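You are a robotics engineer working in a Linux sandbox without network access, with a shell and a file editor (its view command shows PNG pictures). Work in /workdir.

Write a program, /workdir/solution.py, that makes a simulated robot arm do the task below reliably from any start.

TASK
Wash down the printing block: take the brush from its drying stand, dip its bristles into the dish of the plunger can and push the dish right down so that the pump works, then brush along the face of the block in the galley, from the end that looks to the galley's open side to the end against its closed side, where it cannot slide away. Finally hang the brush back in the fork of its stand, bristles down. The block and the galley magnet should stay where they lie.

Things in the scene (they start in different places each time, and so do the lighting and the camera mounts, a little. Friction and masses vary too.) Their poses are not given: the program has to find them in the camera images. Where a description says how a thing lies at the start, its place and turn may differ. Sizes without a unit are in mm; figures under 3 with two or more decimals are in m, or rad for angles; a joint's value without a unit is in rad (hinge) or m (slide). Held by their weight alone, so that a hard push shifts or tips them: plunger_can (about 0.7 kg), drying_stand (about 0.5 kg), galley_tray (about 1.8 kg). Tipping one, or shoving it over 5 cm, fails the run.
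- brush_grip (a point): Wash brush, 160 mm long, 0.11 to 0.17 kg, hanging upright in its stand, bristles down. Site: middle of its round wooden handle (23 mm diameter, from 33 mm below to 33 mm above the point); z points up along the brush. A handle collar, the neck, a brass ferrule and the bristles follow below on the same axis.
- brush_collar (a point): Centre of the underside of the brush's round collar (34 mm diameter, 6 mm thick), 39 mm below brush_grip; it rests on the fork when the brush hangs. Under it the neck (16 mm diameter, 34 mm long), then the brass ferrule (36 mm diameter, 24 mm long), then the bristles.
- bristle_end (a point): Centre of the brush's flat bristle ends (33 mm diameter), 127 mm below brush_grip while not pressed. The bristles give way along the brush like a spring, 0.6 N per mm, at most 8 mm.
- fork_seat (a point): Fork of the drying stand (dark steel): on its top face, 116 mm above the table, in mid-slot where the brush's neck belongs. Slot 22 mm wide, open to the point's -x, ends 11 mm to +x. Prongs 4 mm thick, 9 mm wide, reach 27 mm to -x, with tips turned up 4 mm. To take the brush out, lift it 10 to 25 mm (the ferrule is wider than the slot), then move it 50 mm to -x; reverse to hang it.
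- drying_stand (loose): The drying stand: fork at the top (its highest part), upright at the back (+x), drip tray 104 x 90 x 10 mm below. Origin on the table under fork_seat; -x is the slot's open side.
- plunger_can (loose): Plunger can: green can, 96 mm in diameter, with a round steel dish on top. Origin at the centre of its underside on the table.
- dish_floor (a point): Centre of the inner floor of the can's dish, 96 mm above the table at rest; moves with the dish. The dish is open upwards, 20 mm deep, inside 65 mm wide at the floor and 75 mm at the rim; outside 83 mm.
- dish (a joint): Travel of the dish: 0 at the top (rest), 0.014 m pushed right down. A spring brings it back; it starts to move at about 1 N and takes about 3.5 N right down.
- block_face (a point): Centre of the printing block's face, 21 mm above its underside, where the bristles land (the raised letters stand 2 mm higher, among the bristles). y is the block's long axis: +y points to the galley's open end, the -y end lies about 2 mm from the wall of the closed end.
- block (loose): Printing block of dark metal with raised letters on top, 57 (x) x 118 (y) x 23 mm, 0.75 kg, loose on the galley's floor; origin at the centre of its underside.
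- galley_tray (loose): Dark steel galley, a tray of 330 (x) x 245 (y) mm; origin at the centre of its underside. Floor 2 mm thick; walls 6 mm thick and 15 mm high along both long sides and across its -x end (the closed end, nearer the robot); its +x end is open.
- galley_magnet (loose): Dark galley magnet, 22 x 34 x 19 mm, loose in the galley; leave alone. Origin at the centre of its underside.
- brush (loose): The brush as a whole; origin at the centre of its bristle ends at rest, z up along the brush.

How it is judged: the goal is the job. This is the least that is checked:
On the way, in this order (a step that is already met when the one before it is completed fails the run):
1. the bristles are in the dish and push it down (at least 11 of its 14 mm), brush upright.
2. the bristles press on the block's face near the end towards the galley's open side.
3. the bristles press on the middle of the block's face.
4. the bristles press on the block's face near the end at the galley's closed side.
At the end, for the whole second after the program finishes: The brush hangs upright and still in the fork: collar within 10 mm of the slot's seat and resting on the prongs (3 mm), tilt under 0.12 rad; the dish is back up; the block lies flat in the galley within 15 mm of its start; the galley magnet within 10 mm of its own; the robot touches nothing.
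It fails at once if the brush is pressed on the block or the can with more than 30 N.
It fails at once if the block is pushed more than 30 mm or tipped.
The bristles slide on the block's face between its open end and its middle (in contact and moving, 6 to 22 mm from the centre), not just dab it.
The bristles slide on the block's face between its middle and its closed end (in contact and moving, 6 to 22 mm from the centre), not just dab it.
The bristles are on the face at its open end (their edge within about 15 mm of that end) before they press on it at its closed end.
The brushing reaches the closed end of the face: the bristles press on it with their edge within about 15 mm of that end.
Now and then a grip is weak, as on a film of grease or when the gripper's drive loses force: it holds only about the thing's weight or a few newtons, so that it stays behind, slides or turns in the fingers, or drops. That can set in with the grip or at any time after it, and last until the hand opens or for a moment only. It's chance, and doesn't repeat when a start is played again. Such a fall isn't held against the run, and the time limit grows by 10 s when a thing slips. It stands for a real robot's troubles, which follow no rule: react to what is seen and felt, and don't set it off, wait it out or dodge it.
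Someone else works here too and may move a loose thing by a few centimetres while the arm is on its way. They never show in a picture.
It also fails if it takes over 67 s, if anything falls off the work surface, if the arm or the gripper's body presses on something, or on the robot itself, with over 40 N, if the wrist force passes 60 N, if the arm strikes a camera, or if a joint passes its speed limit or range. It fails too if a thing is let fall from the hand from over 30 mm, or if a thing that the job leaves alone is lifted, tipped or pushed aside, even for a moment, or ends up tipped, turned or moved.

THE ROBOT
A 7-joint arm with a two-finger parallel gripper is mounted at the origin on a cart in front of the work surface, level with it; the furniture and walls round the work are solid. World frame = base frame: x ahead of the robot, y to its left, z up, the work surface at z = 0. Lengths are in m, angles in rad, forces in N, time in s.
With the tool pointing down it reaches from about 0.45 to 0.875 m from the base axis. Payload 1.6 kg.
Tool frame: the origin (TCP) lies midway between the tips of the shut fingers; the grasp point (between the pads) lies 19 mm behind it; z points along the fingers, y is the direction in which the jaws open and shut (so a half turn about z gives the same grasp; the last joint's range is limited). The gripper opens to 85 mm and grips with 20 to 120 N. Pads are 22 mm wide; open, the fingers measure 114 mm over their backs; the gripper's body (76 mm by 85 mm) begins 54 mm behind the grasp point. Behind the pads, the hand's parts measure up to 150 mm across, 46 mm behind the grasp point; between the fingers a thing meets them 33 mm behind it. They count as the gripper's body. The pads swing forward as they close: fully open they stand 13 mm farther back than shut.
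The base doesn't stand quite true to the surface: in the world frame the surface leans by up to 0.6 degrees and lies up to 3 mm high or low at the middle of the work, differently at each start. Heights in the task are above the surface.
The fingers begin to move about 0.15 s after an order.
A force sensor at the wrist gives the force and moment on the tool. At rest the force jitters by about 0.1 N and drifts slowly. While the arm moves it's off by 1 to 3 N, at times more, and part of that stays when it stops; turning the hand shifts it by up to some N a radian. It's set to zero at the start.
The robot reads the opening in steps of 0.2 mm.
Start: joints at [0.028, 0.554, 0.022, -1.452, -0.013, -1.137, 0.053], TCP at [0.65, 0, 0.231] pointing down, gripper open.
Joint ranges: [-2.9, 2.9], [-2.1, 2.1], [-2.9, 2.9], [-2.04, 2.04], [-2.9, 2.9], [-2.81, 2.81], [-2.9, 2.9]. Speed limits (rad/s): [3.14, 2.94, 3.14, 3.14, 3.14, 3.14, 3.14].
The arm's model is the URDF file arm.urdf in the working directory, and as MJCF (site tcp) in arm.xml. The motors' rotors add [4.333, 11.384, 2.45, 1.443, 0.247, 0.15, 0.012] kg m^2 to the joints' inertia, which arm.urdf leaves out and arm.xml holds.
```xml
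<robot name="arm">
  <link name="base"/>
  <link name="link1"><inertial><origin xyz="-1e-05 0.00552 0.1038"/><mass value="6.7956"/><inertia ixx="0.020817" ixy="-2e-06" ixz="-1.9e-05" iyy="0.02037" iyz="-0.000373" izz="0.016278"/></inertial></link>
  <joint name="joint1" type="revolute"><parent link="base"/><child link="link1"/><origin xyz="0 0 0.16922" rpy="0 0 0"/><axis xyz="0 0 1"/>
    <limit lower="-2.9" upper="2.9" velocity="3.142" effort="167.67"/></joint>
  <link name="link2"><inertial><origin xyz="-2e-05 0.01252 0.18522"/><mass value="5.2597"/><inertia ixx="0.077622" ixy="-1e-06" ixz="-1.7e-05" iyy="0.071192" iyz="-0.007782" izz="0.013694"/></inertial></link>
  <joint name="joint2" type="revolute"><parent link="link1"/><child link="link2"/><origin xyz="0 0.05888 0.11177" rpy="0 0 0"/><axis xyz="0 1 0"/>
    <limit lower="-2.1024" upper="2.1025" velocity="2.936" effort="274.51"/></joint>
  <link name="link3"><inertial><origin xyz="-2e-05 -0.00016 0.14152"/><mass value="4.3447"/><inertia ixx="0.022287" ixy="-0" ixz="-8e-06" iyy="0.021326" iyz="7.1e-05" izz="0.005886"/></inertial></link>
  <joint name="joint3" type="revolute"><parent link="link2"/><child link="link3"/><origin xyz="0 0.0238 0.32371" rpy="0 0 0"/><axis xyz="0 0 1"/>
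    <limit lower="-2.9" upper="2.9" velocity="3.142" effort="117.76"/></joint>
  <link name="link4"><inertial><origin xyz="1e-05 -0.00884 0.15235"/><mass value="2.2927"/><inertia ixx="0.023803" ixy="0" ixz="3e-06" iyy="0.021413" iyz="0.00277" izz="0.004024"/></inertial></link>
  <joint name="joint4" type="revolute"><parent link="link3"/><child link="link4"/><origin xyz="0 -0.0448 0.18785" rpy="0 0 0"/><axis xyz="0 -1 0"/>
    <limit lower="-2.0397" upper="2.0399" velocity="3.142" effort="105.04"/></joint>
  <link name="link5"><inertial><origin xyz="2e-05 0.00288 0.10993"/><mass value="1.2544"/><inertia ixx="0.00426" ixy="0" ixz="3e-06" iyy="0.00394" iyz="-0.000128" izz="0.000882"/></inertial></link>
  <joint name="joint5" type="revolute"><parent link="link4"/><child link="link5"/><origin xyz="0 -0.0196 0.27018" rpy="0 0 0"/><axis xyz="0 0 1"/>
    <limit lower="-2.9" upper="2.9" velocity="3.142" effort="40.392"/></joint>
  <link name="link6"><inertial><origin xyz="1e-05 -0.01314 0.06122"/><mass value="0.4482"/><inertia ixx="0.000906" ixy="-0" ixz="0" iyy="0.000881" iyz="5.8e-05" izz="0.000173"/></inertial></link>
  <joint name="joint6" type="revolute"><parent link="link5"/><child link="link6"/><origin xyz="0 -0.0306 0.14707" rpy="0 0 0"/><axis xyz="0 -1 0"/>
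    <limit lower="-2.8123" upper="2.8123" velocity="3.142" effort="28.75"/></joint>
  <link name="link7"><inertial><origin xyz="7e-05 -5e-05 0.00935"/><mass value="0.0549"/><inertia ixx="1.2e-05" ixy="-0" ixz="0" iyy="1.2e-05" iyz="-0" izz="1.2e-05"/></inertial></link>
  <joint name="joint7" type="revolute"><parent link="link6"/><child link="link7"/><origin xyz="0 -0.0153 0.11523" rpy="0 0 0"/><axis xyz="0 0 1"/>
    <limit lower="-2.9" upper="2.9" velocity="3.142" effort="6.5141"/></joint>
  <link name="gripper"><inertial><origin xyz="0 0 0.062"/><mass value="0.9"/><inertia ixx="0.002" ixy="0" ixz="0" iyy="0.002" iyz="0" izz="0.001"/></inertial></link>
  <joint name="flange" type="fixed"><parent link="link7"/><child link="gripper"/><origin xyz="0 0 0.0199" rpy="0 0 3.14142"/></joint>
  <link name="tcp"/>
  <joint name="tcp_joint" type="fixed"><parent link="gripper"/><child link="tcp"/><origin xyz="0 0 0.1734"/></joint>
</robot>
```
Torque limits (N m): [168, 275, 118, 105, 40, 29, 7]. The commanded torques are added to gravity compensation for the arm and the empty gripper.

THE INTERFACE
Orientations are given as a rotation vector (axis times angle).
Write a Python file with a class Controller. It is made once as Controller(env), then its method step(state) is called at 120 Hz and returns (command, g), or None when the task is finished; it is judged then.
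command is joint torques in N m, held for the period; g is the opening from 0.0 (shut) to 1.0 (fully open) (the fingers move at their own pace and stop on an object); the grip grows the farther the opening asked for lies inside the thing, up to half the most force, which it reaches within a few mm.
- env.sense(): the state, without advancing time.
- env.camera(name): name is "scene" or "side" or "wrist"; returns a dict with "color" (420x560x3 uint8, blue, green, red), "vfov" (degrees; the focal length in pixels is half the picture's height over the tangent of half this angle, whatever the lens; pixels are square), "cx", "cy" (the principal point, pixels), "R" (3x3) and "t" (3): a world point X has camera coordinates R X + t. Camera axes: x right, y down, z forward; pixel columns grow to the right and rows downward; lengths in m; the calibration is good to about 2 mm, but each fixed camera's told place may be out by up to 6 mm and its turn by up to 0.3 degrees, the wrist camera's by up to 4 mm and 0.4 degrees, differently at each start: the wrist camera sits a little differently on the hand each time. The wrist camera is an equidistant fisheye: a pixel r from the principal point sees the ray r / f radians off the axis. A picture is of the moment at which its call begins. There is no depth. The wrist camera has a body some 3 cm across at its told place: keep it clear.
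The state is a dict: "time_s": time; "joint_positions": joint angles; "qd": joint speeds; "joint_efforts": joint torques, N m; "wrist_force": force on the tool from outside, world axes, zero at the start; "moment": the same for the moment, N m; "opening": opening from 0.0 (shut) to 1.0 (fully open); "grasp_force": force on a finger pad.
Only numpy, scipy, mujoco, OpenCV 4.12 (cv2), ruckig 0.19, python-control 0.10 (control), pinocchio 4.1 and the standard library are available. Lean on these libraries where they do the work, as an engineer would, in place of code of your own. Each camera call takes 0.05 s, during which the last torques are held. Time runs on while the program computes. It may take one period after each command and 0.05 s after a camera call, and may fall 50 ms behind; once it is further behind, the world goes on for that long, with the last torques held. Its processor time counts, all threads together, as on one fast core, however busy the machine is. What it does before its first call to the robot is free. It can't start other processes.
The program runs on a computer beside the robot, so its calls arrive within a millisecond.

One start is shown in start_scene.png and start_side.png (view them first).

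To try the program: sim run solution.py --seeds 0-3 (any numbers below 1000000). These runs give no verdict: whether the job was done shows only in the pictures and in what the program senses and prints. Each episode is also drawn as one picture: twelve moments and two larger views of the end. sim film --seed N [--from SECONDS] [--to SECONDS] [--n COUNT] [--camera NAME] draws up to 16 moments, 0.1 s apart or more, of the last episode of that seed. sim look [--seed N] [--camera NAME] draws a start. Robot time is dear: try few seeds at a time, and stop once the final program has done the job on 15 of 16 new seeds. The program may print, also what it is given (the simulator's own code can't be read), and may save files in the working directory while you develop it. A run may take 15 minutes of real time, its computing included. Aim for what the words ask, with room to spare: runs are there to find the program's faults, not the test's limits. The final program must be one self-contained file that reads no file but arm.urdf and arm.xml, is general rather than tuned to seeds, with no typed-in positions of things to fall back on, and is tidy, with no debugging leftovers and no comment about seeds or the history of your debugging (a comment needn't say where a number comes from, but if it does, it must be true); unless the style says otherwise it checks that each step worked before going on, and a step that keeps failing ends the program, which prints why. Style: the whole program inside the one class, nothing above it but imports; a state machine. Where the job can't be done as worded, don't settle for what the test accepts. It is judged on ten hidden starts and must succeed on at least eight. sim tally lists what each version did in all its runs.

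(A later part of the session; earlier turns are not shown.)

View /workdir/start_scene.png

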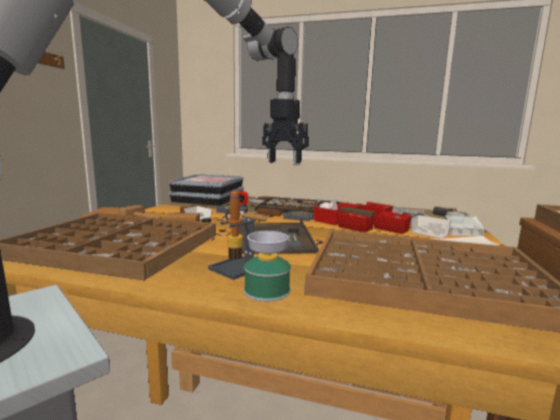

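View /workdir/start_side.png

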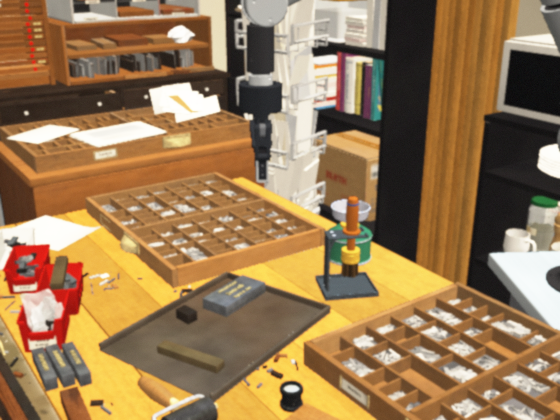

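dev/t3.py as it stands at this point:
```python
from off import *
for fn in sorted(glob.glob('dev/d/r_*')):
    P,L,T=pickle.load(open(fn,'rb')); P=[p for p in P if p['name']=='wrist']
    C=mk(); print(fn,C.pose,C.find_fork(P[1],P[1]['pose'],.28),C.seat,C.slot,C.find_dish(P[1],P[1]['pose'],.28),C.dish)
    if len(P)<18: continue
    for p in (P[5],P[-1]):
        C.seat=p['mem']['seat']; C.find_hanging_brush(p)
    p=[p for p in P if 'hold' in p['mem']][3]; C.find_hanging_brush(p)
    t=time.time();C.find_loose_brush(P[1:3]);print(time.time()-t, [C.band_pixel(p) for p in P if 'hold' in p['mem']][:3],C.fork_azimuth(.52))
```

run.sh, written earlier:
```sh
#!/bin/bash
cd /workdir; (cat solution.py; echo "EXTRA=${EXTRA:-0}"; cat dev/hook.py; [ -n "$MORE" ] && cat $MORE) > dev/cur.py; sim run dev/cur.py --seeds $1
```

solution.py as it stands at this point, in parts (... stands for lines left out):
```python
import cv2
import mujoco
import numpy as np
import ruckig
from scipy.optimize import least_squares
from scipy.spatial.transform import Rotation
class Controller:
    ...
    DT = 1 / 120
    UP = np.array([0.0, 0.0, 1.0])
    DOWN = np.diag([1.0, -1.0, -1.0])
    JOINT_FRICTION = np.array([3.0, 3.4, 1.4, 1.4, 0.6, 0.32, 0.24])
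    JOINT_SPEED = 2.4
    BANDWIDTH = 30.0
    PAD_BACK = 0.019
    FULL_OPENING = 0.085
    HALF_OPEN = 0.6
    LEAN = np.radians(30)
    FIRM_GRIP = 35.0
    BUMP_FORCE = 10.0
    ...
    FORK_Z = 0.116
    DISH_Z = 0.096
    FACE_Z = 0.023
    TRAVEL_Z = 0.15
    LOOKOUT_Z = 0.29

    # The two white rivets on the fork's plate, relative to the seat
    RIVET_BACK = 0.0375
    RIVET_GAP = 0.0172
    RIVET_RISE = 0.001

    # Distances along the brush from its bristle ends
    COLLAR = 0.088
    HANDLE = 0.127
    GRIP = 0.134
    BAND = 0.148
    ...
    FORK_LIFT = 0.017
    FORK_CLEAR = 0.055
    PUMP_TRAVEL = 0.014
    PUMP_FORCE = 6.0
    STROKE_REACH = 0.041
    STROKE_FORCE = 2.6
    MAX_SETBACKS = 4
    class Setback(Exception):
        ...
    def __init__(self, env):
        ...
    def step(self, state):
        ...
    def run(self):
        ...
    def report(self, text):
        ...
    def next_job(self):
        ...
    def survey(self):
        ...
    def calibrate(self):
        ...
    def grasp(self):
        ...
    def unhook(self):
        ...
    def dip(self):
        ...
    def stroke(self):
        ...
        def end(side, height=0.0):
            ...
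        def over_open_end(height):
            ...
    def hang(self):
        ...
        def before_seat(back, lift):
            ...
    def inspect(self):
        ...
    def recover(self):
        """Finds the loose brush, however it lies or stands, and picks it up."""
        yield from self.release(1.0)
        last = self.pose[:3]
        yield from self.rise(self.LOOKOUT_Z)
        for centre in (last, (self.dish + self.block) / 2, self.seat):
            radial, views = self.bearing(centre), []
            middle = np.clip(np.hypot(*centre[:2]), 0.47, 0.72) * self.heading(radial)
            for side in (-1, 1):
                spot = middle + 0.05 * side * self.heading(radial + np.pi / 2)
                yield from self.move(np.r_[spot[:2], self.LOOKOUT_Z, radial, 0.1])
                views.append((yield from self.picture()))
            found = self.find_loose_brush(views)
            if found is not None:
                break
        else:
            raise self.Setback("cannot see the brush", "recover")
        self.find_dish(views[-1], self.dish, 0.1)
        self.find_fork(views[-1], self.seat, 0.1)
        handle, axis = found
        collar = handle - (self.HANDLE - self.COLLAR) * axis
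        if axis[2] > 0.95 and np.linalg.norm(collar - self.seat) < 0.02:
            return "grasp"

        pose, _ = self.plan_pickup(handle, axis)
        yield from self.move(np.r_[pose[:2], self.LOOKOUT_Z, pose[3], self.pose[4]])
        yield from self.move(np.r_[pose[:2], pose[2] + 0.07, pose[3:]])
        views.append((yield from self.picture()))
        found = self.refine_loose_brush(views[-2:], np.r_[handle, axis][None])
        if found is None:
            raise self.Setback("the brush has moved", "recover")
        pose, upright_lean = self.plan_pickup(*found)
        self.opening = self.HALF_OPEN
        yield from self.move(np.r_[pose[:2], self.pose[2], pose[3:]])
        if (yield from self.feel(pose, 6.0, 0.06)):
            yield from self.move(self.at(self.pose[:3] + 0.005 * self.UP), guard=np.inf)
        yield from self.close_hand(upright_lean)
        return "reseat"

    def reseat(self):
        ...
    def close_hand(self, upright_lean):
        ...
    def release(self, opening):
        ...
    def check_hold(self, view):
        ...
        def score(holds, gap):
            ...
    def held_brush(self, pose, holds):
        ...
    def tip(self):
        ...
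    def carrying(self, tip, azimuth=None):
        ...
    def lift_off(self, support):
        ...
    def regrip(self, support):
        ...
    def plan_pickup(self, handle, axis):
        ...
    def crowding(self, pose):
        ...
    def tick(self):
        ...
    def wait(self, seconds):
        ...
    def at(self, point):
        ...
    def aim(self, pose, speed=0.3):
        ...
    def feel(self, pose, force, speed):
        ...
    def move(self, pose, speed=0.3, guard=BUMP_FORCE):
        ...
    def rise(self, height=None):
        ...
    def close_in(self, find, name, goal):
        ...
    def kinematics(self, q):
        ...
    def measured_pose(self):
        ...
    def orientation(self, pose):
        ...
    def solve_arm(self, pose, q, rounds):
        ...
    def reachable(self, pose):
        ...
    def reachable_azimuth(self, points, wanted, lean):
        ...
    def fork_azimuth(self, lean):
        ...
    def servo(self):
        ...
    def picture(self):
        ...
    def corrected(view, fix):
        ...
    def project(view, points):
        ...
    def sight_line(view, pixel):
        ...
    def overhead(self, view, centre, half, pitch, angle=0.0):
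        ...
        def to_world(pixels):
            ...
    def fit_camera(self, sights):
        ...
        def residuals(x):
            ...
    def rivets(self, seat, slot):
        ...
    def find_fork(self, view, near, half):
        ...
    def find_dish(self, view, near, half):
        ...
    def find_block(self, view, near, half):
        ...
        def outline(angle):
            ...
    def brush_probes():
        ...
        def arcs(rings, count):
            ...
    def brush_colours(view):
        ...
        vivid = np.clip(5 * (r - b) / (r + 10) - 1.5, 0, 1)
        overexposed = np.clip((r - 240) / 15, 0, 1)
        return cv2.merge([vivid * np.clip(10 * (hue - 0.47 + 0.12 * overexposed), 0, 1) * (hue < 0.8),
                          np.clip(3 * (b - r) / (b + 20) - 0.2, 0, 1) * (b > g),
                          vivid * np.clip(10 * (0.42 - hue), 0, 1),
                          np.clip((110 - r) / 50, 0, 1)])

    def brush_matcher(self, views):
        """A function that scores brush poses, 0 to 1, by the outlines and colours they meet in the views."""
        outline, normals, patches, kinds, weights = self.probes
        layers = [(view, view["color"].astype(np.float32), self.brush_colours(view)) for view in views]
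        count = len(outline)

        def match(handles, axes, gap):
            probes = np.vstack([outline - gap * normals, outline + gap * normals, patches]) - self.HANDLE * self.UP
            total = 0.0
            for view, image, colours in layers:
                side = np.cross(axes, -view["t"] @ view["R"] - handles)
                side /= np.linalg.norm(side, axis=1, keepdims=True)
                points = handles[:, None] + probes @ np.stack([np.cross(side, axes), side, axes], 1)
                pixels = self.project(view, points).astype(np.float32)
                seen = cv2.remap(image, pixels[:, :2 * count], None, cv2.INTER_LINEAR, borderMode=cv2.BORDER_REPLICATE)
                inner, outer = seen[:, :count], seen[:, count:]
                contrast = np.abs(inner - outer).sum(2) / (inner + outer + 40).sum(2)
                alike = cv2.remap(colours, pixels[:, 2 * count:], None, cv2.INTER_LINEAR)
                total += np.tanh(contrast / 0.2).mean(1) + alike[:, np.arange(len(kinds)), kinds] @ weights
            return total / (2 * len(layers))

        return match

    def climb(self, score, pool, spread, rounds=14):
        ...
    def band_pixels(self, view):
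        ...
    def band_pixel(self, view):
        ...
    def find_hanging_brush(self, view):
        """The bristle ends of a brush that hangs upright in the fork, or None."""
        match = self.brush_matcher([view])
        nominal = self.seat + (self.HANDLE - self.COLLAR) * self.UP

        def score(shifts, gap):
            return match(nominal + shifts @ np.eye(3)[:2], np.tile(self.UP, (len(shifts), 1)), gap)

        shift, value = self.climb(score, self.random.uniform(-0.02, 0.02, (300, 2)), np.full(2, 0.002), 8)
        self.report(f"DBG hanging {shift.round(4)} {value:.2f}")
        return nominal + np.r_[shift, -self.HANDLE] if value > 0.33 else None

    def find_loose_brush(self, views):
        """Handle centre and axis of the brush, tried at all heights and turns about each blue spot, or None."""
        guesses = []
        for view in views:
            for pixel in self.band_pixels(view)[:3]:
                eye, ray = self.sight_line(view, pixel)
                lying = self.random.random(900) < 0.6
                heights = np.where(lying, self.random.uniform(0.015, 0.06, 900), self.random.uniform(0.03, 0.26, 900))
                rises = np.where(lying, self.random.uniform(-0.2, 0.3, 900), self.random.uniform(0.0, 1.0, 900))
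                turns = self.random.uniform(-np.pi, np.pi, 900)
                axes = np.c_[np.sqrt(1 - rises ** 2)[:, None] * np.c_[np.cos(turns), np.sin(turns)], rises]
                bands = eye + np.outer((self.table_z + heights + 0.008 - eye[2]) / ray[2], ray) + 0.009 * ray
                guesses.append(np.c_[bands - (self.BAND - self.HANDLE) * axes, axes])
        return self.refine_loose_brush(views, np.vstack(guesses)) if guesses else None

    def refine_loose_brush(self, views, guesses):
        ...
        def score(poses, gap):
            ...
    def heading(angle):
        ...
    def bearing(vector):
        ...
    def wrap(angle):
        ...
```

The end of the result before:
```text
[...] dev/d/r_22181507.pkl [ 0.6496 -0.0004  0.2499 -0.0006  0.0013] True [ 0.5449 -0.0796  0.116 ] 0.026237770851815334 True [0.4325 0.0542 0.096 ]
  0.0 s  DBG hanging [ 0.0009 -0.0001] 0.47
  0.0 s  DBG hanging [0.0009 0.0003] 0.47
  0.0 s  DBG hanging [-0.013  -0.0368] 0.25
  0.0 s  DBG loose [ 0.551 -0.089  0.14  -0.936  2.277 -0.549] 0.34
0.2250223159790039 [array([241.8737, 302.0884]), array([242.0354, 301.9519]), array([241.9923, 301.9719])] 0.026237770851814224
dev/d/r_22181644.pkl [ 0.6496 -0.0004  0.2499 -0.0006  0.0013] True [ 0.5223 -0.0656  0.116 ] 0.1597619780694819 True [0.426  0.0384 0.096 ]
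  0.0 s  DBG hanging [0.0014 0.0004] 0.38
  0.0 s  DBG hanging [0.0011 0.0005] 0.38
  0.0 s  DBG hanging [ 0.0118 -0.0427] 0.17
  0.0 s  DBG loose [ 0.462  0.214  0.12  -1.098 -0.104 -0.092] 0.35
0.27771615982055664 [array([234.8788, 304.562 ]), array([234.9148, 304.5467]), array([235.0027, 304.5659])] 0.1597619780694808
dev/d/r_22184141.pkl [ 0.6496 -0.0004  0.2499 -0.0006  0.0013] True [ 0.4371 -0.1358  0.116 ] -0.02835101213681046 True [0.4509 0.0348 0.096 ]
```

```bash
cd /workdir && python - <<'E'
s=open('solution.py').read()
def R(a,b):
    global s
    assert s.count(a)==1,(a,s.count(a)); s=s.replace(a,b)
R("RIVET_BACK = 0.0375","RIVET_BACK = 0.0368")
R('''    def brush_matcher(self, views):
        """A function that scores brush poses, 0 to 1, by the outlines and colours they meet in the views."""
        outline, normals, patches, kinds, weights = self.probes
''','''    def brush_matcher(self, views, lowest=0.0):
        """A function that scores brush poses, 0 to 1, by the outlines and colours they meet in the views.

        The part of the brush below lowest is taken to be hidden.
        """
        outline, normals, patches, kinds, weights = self.probes
        outline, normals = (part[outline[:, 2] >= lowest] for part in (outline, normals))
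        patches, kinds, weights = (part[patches[:, 2] >= lowest] for part in (patches, kinds, weights))
        weights = weights / weights.sum()
''')
R("match = self.brush_matcher([view])\n        nominal","match = self.brush_matcher([view], self.COLLAR)\n        nominal")
R("if value > 0.33 else","if value > 0.45 else")
R('''            found = self.find_loose_brush(views)
''','''            self.find_dish(views[-1], self.dish, 0.1)
            if self.find_fork(views[-1], self.seat, 0.1) and self.find_hanging_brush(views[-1]) is not None:
                return "grasp"
            found = self.find_loose_brush(views)
''')
R('''        self.find_dish(views[-1], self.dish, 0.1)
        self.find_fork(views[-1], self.seat, 0.1)
        handle, axis = found
        collar = handle - (self.HANDLE - self.COLLAR) * axis
        if axis[2] > 0.95 and np.linalg.norm(collar - self.seat) < 0.02:
            return "grasp"
''','''        handle, axis = found
        if np.linalg.norm(handle - (self.HANDLE - self.COLLAR) * axis - self.seat) < 0.02:
            return "grasp"
''')
R("self.random.uniform(0.0, 1.0, 900))","self.random.uniform(0.0, 1.5, 900).clip(0, 1))")
R("middle + 0.05 * side","middle + 0.07 * side")
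open('solution.py','w').write(s)
E
OMP_NUM_THREADS=1 python dev/t3.py | grep DBG; dev/run.sh 5-8
```

```text
  0.0 s  DBG hanging [ 0.0004 -0.0009] 0.81
  0.0 s  DBG hanging [ 0.0013 -0.0011] 0.81
  0.0 s  DBG hanging [-0.0095  0.0114] 0.23
  0.0 s  DBG loose [ 0.425 -0.001  0.166  0.024 -0.028  1.671] 0.49
  0.0 s  DBG hanging [ 0.0015 -0.0006] 0.80
  0.0 s  DBG hanging [ 0.0011 -0.0006] 0.82
  0.0 s  DBG hanging [0.0065 0.0139] 0.15
  0.0 s  DBG loose [ 0.448 -0.187  0.157  0.008  0.004  1.221] 0.58
  0.0 s  DBG hanging [ 0.0011 -0.0005] 0.84
  0.0 s  DBG hanging [ 0.0013 -0.0005] 0.83
  0.0 s  DBG hanging [-0.0041 -0.0446] 0.22
  0.0 s  DBG loose [ 0.54  -0.084  0.16   0.01  -0.014  1.111] 0.47
  0.0 s  DBG hanging [ 0.0006 -0.0002] 0.85
  0.0 s  DBG hanging [0.0008 0.0003] 0.86
  0.0 s  DBG hanging [ 0.0041 -0.0245] 0.24
  0.0 s  DBG loose [ 0.547 -0.08   0.154 -0.024 -0.014  1.409] 0.50
  0.0 s  DBG hanging [0.0015 0.0005] 0.69
  0.0 s  DBG hanging [0.0011 0.0006] 0.69
  0.0 s  DBG hanging [-0.0004  0.0071] 0.12
  0.0 s  DBG loose [ 0.468  0.228  0.112 -1.585  0.127 -0.186] 0.36
seed 5: ran (34.08 s)
  peaks (forces smoothed over 0.04 s; joint_speed as a share of its limit): {'wrist_N': 9.9, 'joint_speed': 0.45}
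  printed:
      0.0 s  survey
      1.3 s  calibrate
      5.5 s  DBG cal [0.0014, -0.0018, -0.001, 0.0013, -0.0002, 0.0002, 0.4352, -0.1366, 0.1154, -0.0223] 0.9
      5.5 s  grasp
      6.3 s  DBG seat [ 0.435  -0.1365  0.1154]
      6.5 s  DBG hanging [ 0.0013 -0.0001] 0.84
      8.2 s  unhook
      8.9 s  DBG band [244.29234973 292.3852459 ] [244.11019284 292.3553719 ] weight 1.33
      9.8 s  dip
     11.7 s  DBG hold [ 29.8  -2.6   0.9 137.7] 0.81
     11.7 s  DBG dish [0.4473 0.0361 0.0954]
     15.2 s  DBG hold [ 28.4   0.6   0.3 135.5] 0.77
     15.2 s  DBG depth 0.0208
     15.8 s  DBG hold [ 30.   -2.8   0.6 137.7] 0.81
     15.8 s  stroke
     17.9 s  DBG hold [ 29.6  -2.1   0.5 137.4] 0.81
     18.8 s  DBG hold [2.880e+01 1.000e-01 0.000e+00 1.358e+02] 0.82
     18.8 s  DBG block [0.6462 0.0271 0.0224]
     21.2 s  DBG face -0.0015
     23.3 s  DBG hold [2.890e+01 1.000e-01 2.000e-01 1.356e+02] 0.82
     23.3 s  DBG pressure [1.84813283 1.99715601 2.42467495 3.08350513] [-0.00048405 -0.00101344  0.        ] 2.67
     23.8 s  DBG hold [ 28.8  -0.2   0.  136.1] 0.81
     23.8 s  hang
     26.0 s  DBG hold [ 29.8  -2.3   0.6 137.5] 0.82
     26.0 s  DBG seat [ 0.4347 -0.1367  0.1154]
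     27.8 s  DBG hold [ 29.7  -1.8   0.5 137. ] 0.77
     31.2 s  DBG landed [ 0.00000000e+00 -1.38777878e-16  6.47580015e-05]
     31.9 s  inspect
     32.7 s  DBG hanging [-0.0006 -0.0002] 0.84
     32.7 s  done
    saved dev/d/r_22222737.pkl
seed 6: ran (42.05 s)
  peaks (forces smoothed over 0.04 s; joint_speed as a share of its limit): {'wrist_N': 10.08, 'joint_speed': 0.36}
  printed:
      0.0 s  survey
      1.3 s  calibrate
      5.7 s  DBG cal [0.0007, 0.002, 0.0016, -0.0011, -0.0005, -0.0001, 0.4339, -0.0086, 0.1172, -0.1629] 1.0
      5.7 s  grasp
      6.3 s  DBG seat [ 0.4341 -0.0086  0.1172]
      6.5 s  DBG hanging [-0.0005 -0.    ] 0.81
      8.2 s  unhook
      8.9 s  DBG band [243.84960422 311.68601583] [243.85145889 311.50928382] weight 1.61
      9.8 s  dip
     11.7 s  DBG hold [ 29.5   1.7  -0.  130.8] 0.81
     11.7 s  DBG dish [ 0.4806 -0.175   0.0972]
     15.3 s  DBG hold [ 2.940e+01  2.200e+00 -1.000e-01  1.302e+02] 0.77
     15.3 s  DBG depth 0.0229
     16.0 s  DBG hold [ 2.990e+01  8.000e-01 -1.000e-01  1.315e+02] 0.81
     16.0 s  stroke
     18.1 s  DBG hold [ 3.000e+01  5.000e-01 -1.000e-01  1.317e+02] 0.81
     19.0 s  DBG hold [ 2.970e+01  1.600e+00 -1.000e-01  1.307e+02] 0.81
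     19.0 s  DBG block [0.5889 0.0793 0.0242]
     21.6 s  DBG face -0.0043
     23.3 s  DBG hold [ 29.1   2.9  -0.2 129.8] 0.78
     23.3 s  the brush has slid 4 mm and turned 0.02 rad in the hand
     23.3 s  DBG pressure [2.14573178 2.28730249 2.56433749 3.10381167] [0.00028196 0.00245329 0.        ] 2.11
     23.3 s  gripping afresh
     24.8 s  DBG loose [ 0.563  0.047  0.155  0.027 -0.024  0.994] 0.81
     26.1 s  DBG hold [ 29.3  -3.   -0.7 135.6] 0.80
     26.1 s  stroke: the stroke was not sound
     26.1 s  stroke
     27.7 s  DBG hold [ 29.   -2.3  -0.8 135.1] 0.79
     28.6 s  DBG hold [ 29.7  -4.   -0.2 136.3] 0.81
     28.6 s  DBG block [0.5887 0.0789 0.0242]
     30.7 s  DBG face 0.0018
     32.4 s  DBG hold [ 28.6  -1.4  -0.7 134.3] 0.78
     32.4 s  DBG pressure [2.20603361 2.40839707 2.69147484 3.37139233] [0.00230808 0.00311719 0.        ] 2.22
     32.9 s  DBG hold [ 29.8  -4.8  -0.2 137. ] 0.80
     32.9 s  hang
     34.8 s  DBG hold [ 30.   -4.9   0.  136.9] 0.80
     34.8 s  DBG seat [ 0.4345 -0.0086  0.1172]
     36.6 s  DBG hold [ 29.1  -2.5  -0.5 135.1] 0.74
     39.2 s  DBG landed [ 0.00000000e+00 -1.73472348e-18  6.04830045e-03]
     39.9 s  inspect
     40.7 s  DBG hanging [-0.0059  0.001 ] 0.83
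     40.7 s  done
    saved dev/d/r_22224511.pkl
seed 7: ran (33.68 s, 0.06 s of it while the program computed)
  peaks (forces smoothed over 0.04 s; joint_speed as a share of its limit): {'wrist_N': 9.91, 'joint_speed': 0.36}
  printed:
      0.0 s  survey
      1.3 s  calibrate
      5.7 s  DBG cal [-0.0013, 0.0015, 0.0008, -0.001, -0.0002, -0.0002, 0.4369, -0.0269, 0.1165, 0.3241] 0.7
      5.7 s  grasp
      6.6 s  DBG seat [ 0.437  -0.0269  0.1165]
      6.8 s  DBG hanging [0.0001 0.0001] 0.84
      8.4 s  unhook
      9.2 s  DBG band [238.95912807 305.0626703 ] [238.86263736 304.95054945] weight 1.90
     10.0 s  dip
     11.8 s  DBG hold [ 29.7   0.7  -0.  133.8] 0.84
     11.8 s  DBG dish [ 0.5207 -0.1347  0.0965]
     15.4 s  DBG hold [2.970e+01 1.300e+00 1.000e-01 1.334e+02] 0.77
     15.4 s  DBG depth 0.0228
     16.1 s  DBG hold [ 29.9   0.2   0.  134.1] 0.84
     16.1 s  stroke
     17.9 s  DBG hold [ 29.7   0.7   0.  133.9] 0.83
     18.8 s  DBG hold [ 29.4   1.2  -0.  133.5] 0.83
     18.8 s  DBG block [0.6688 0.0264 0.0235]
     21.1 s  DBG face -0.0010
     23.1 s  DBG hold [ 29.3   1.4  -0.  133.3] 0.83
     23.1 s  DBG pressure [1.80825629 2.0487314  2.36846759 2.81370833] [-0.00022612  0.00119277  0.        ] 2.47
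     23.6 s  DBG hold [ 29.7   0.6   0.  133.8] 0.84
     23.6 s  hang
     25.7 s  DBG hold [ 29.4   1.6   0.2 133. ] 0.83
     25.7 s  DBG seat [ 0.437  -0.0268  0.1165]
     27.5 s  DBG hold [ 29.4   1.6   0.2 133. ] 0.77
     30.8 s  DBG landed [0.00000000e+00 0.00000000e+00 6.47580015e-05]
     31.5 s  inspect
     32.3 s  DBG hanging [0.0001 0.0003] 0.85
     32.3 s  done
    saved dev/d/r_22222499.pkl
seed 8: ran (42.27 s, 0.05 s of it while the program computed)
  peaks (forces smoothed over 0.04 s; joint_speed as a share of its limit): {'wrist_N': 10.58, 'joint_speed': 0.38}; upsets: ['plunger_can was moved 16 mm at 15.0 s']
  printed:
      0.0 s  survey
      1.3 s  calibrate
      5.7 s  DBG cal [-0.0009, 0.0016, 0.0006, -0.0014, 0.0004, -0.0001, 0.4236, -0.0411, 0.1162, 0.2267] 0.8
      5.7 s  grasp
      6.5 s  DBG seat [ 0.4237 -0.0411  0.1162]
      6.7 s  DBG hanging [0.0004 0.0003] 0.84
      8.3 s  unhook
      9.0 s  DBG band [238.31868132 306.21428571] [238.35752688 306.39516129] weight 1.59
      9.9 s  dip
     11.7 s  DBG hold [ 29.    1.3   0.3 133. ] 0.80
     11.7 s  DBG dish [ 0.4785 -0.1742  0.0962]
     15.0 s  the grip has weakened
     15.6 s  DBG hold [ 29.2   0.7   0.3 126.8] 0.74
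     15.6 s  the brush has slid 7 mm and turned 0.01 rad in the hand
     15.6 s  DBG depth 0.0210
     15.6 s  gripping afresh
     17.3 s  DBG loose [ 4.790e-01 -1.730e-01  2.200e-01  2.200e-02  1.000e-03  1.628e+00] 0.82
     18.8 s  DBG hold [ 29.3   0.8   0.2 133.4] 0.80
     18.8 s  dip: the pump stroke was not sound
     18.9 s  dip
     19.6 s  DBG hold [ 29.1   1.5   0.2 132.6] 0.80
     19.6 s  DBG dish [ 0.4877 -0.1614  0.0962]
     20.1 s  DBG hold [ 28.9   1.9   0.2 132.5] 0.81
     20.1 s  DBG dish [ 0.4877 -0.1611  0.0962]
     23.5 s  DBG hold [ 28.8   1.8   0.  132.8] 0.74
     23.5 s  DBG depth 0.0225
     24.2 s  DBG hold [2.930e+01 8.000e-01 1.000e-01 1.334e+02] 0.81
     24.2 s  stroke
     26.2 s  DBG hold [ 29.    1.9  -0.  132.5] 0.81
     27.1 s  DBG hold [2.900e+01 1.600e+00 1.000e-01 1.328e+02] 0.81
     27.1 s  DBG block [0.6461 0.0623 0.0232]
     29.7 s  DBG face -0.0044
     31.6 s  DBG hold [ 28.5   2.5   0.  132.3] 0.81
     31.6 s  DBG pressure [2.30983177 2.47650702 2.91304883 3.26438491] [3.61002979e-05 4.14616715e-05 0.00000000e+00] 2.42
     32.1 s  DBG hold [ 2.840e+01  2.700e+00 -1.000e-01  1.321e+02] 0.81
     32.1 s  hang
     34.2 s  DBG hold [2.870e+01 1.800e+00 1.000e-01 1.328e+02] 0.80
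     34.2 s  DBG seat [ 0.4238 -0.0411  0.1162]
     36.0 s  DBG hold [ 28.5   2.6  -0.  132.1] 0.77
     39.4 s  DBG landed [ 0.00000000e+00 -6.93889390e-18  1.64758002e-04]
     40.1 s  inspect
     40.9 s  DBG hanging [-0.0006  0.0006] 0.85
     40.9 s  done
    saved dev/d/r_22224831.pkl
seed 5 drawn, picture: /workdir/pics/film_13_5.png
seed 6 drawn, picture: /workdir/pics/film_13_6.png
seed 7 drawn, picture: /workdir/pics/film_13_7.png
seed 8 drawn, picture: /workdir/pics/film_13_8.png
4 run
```

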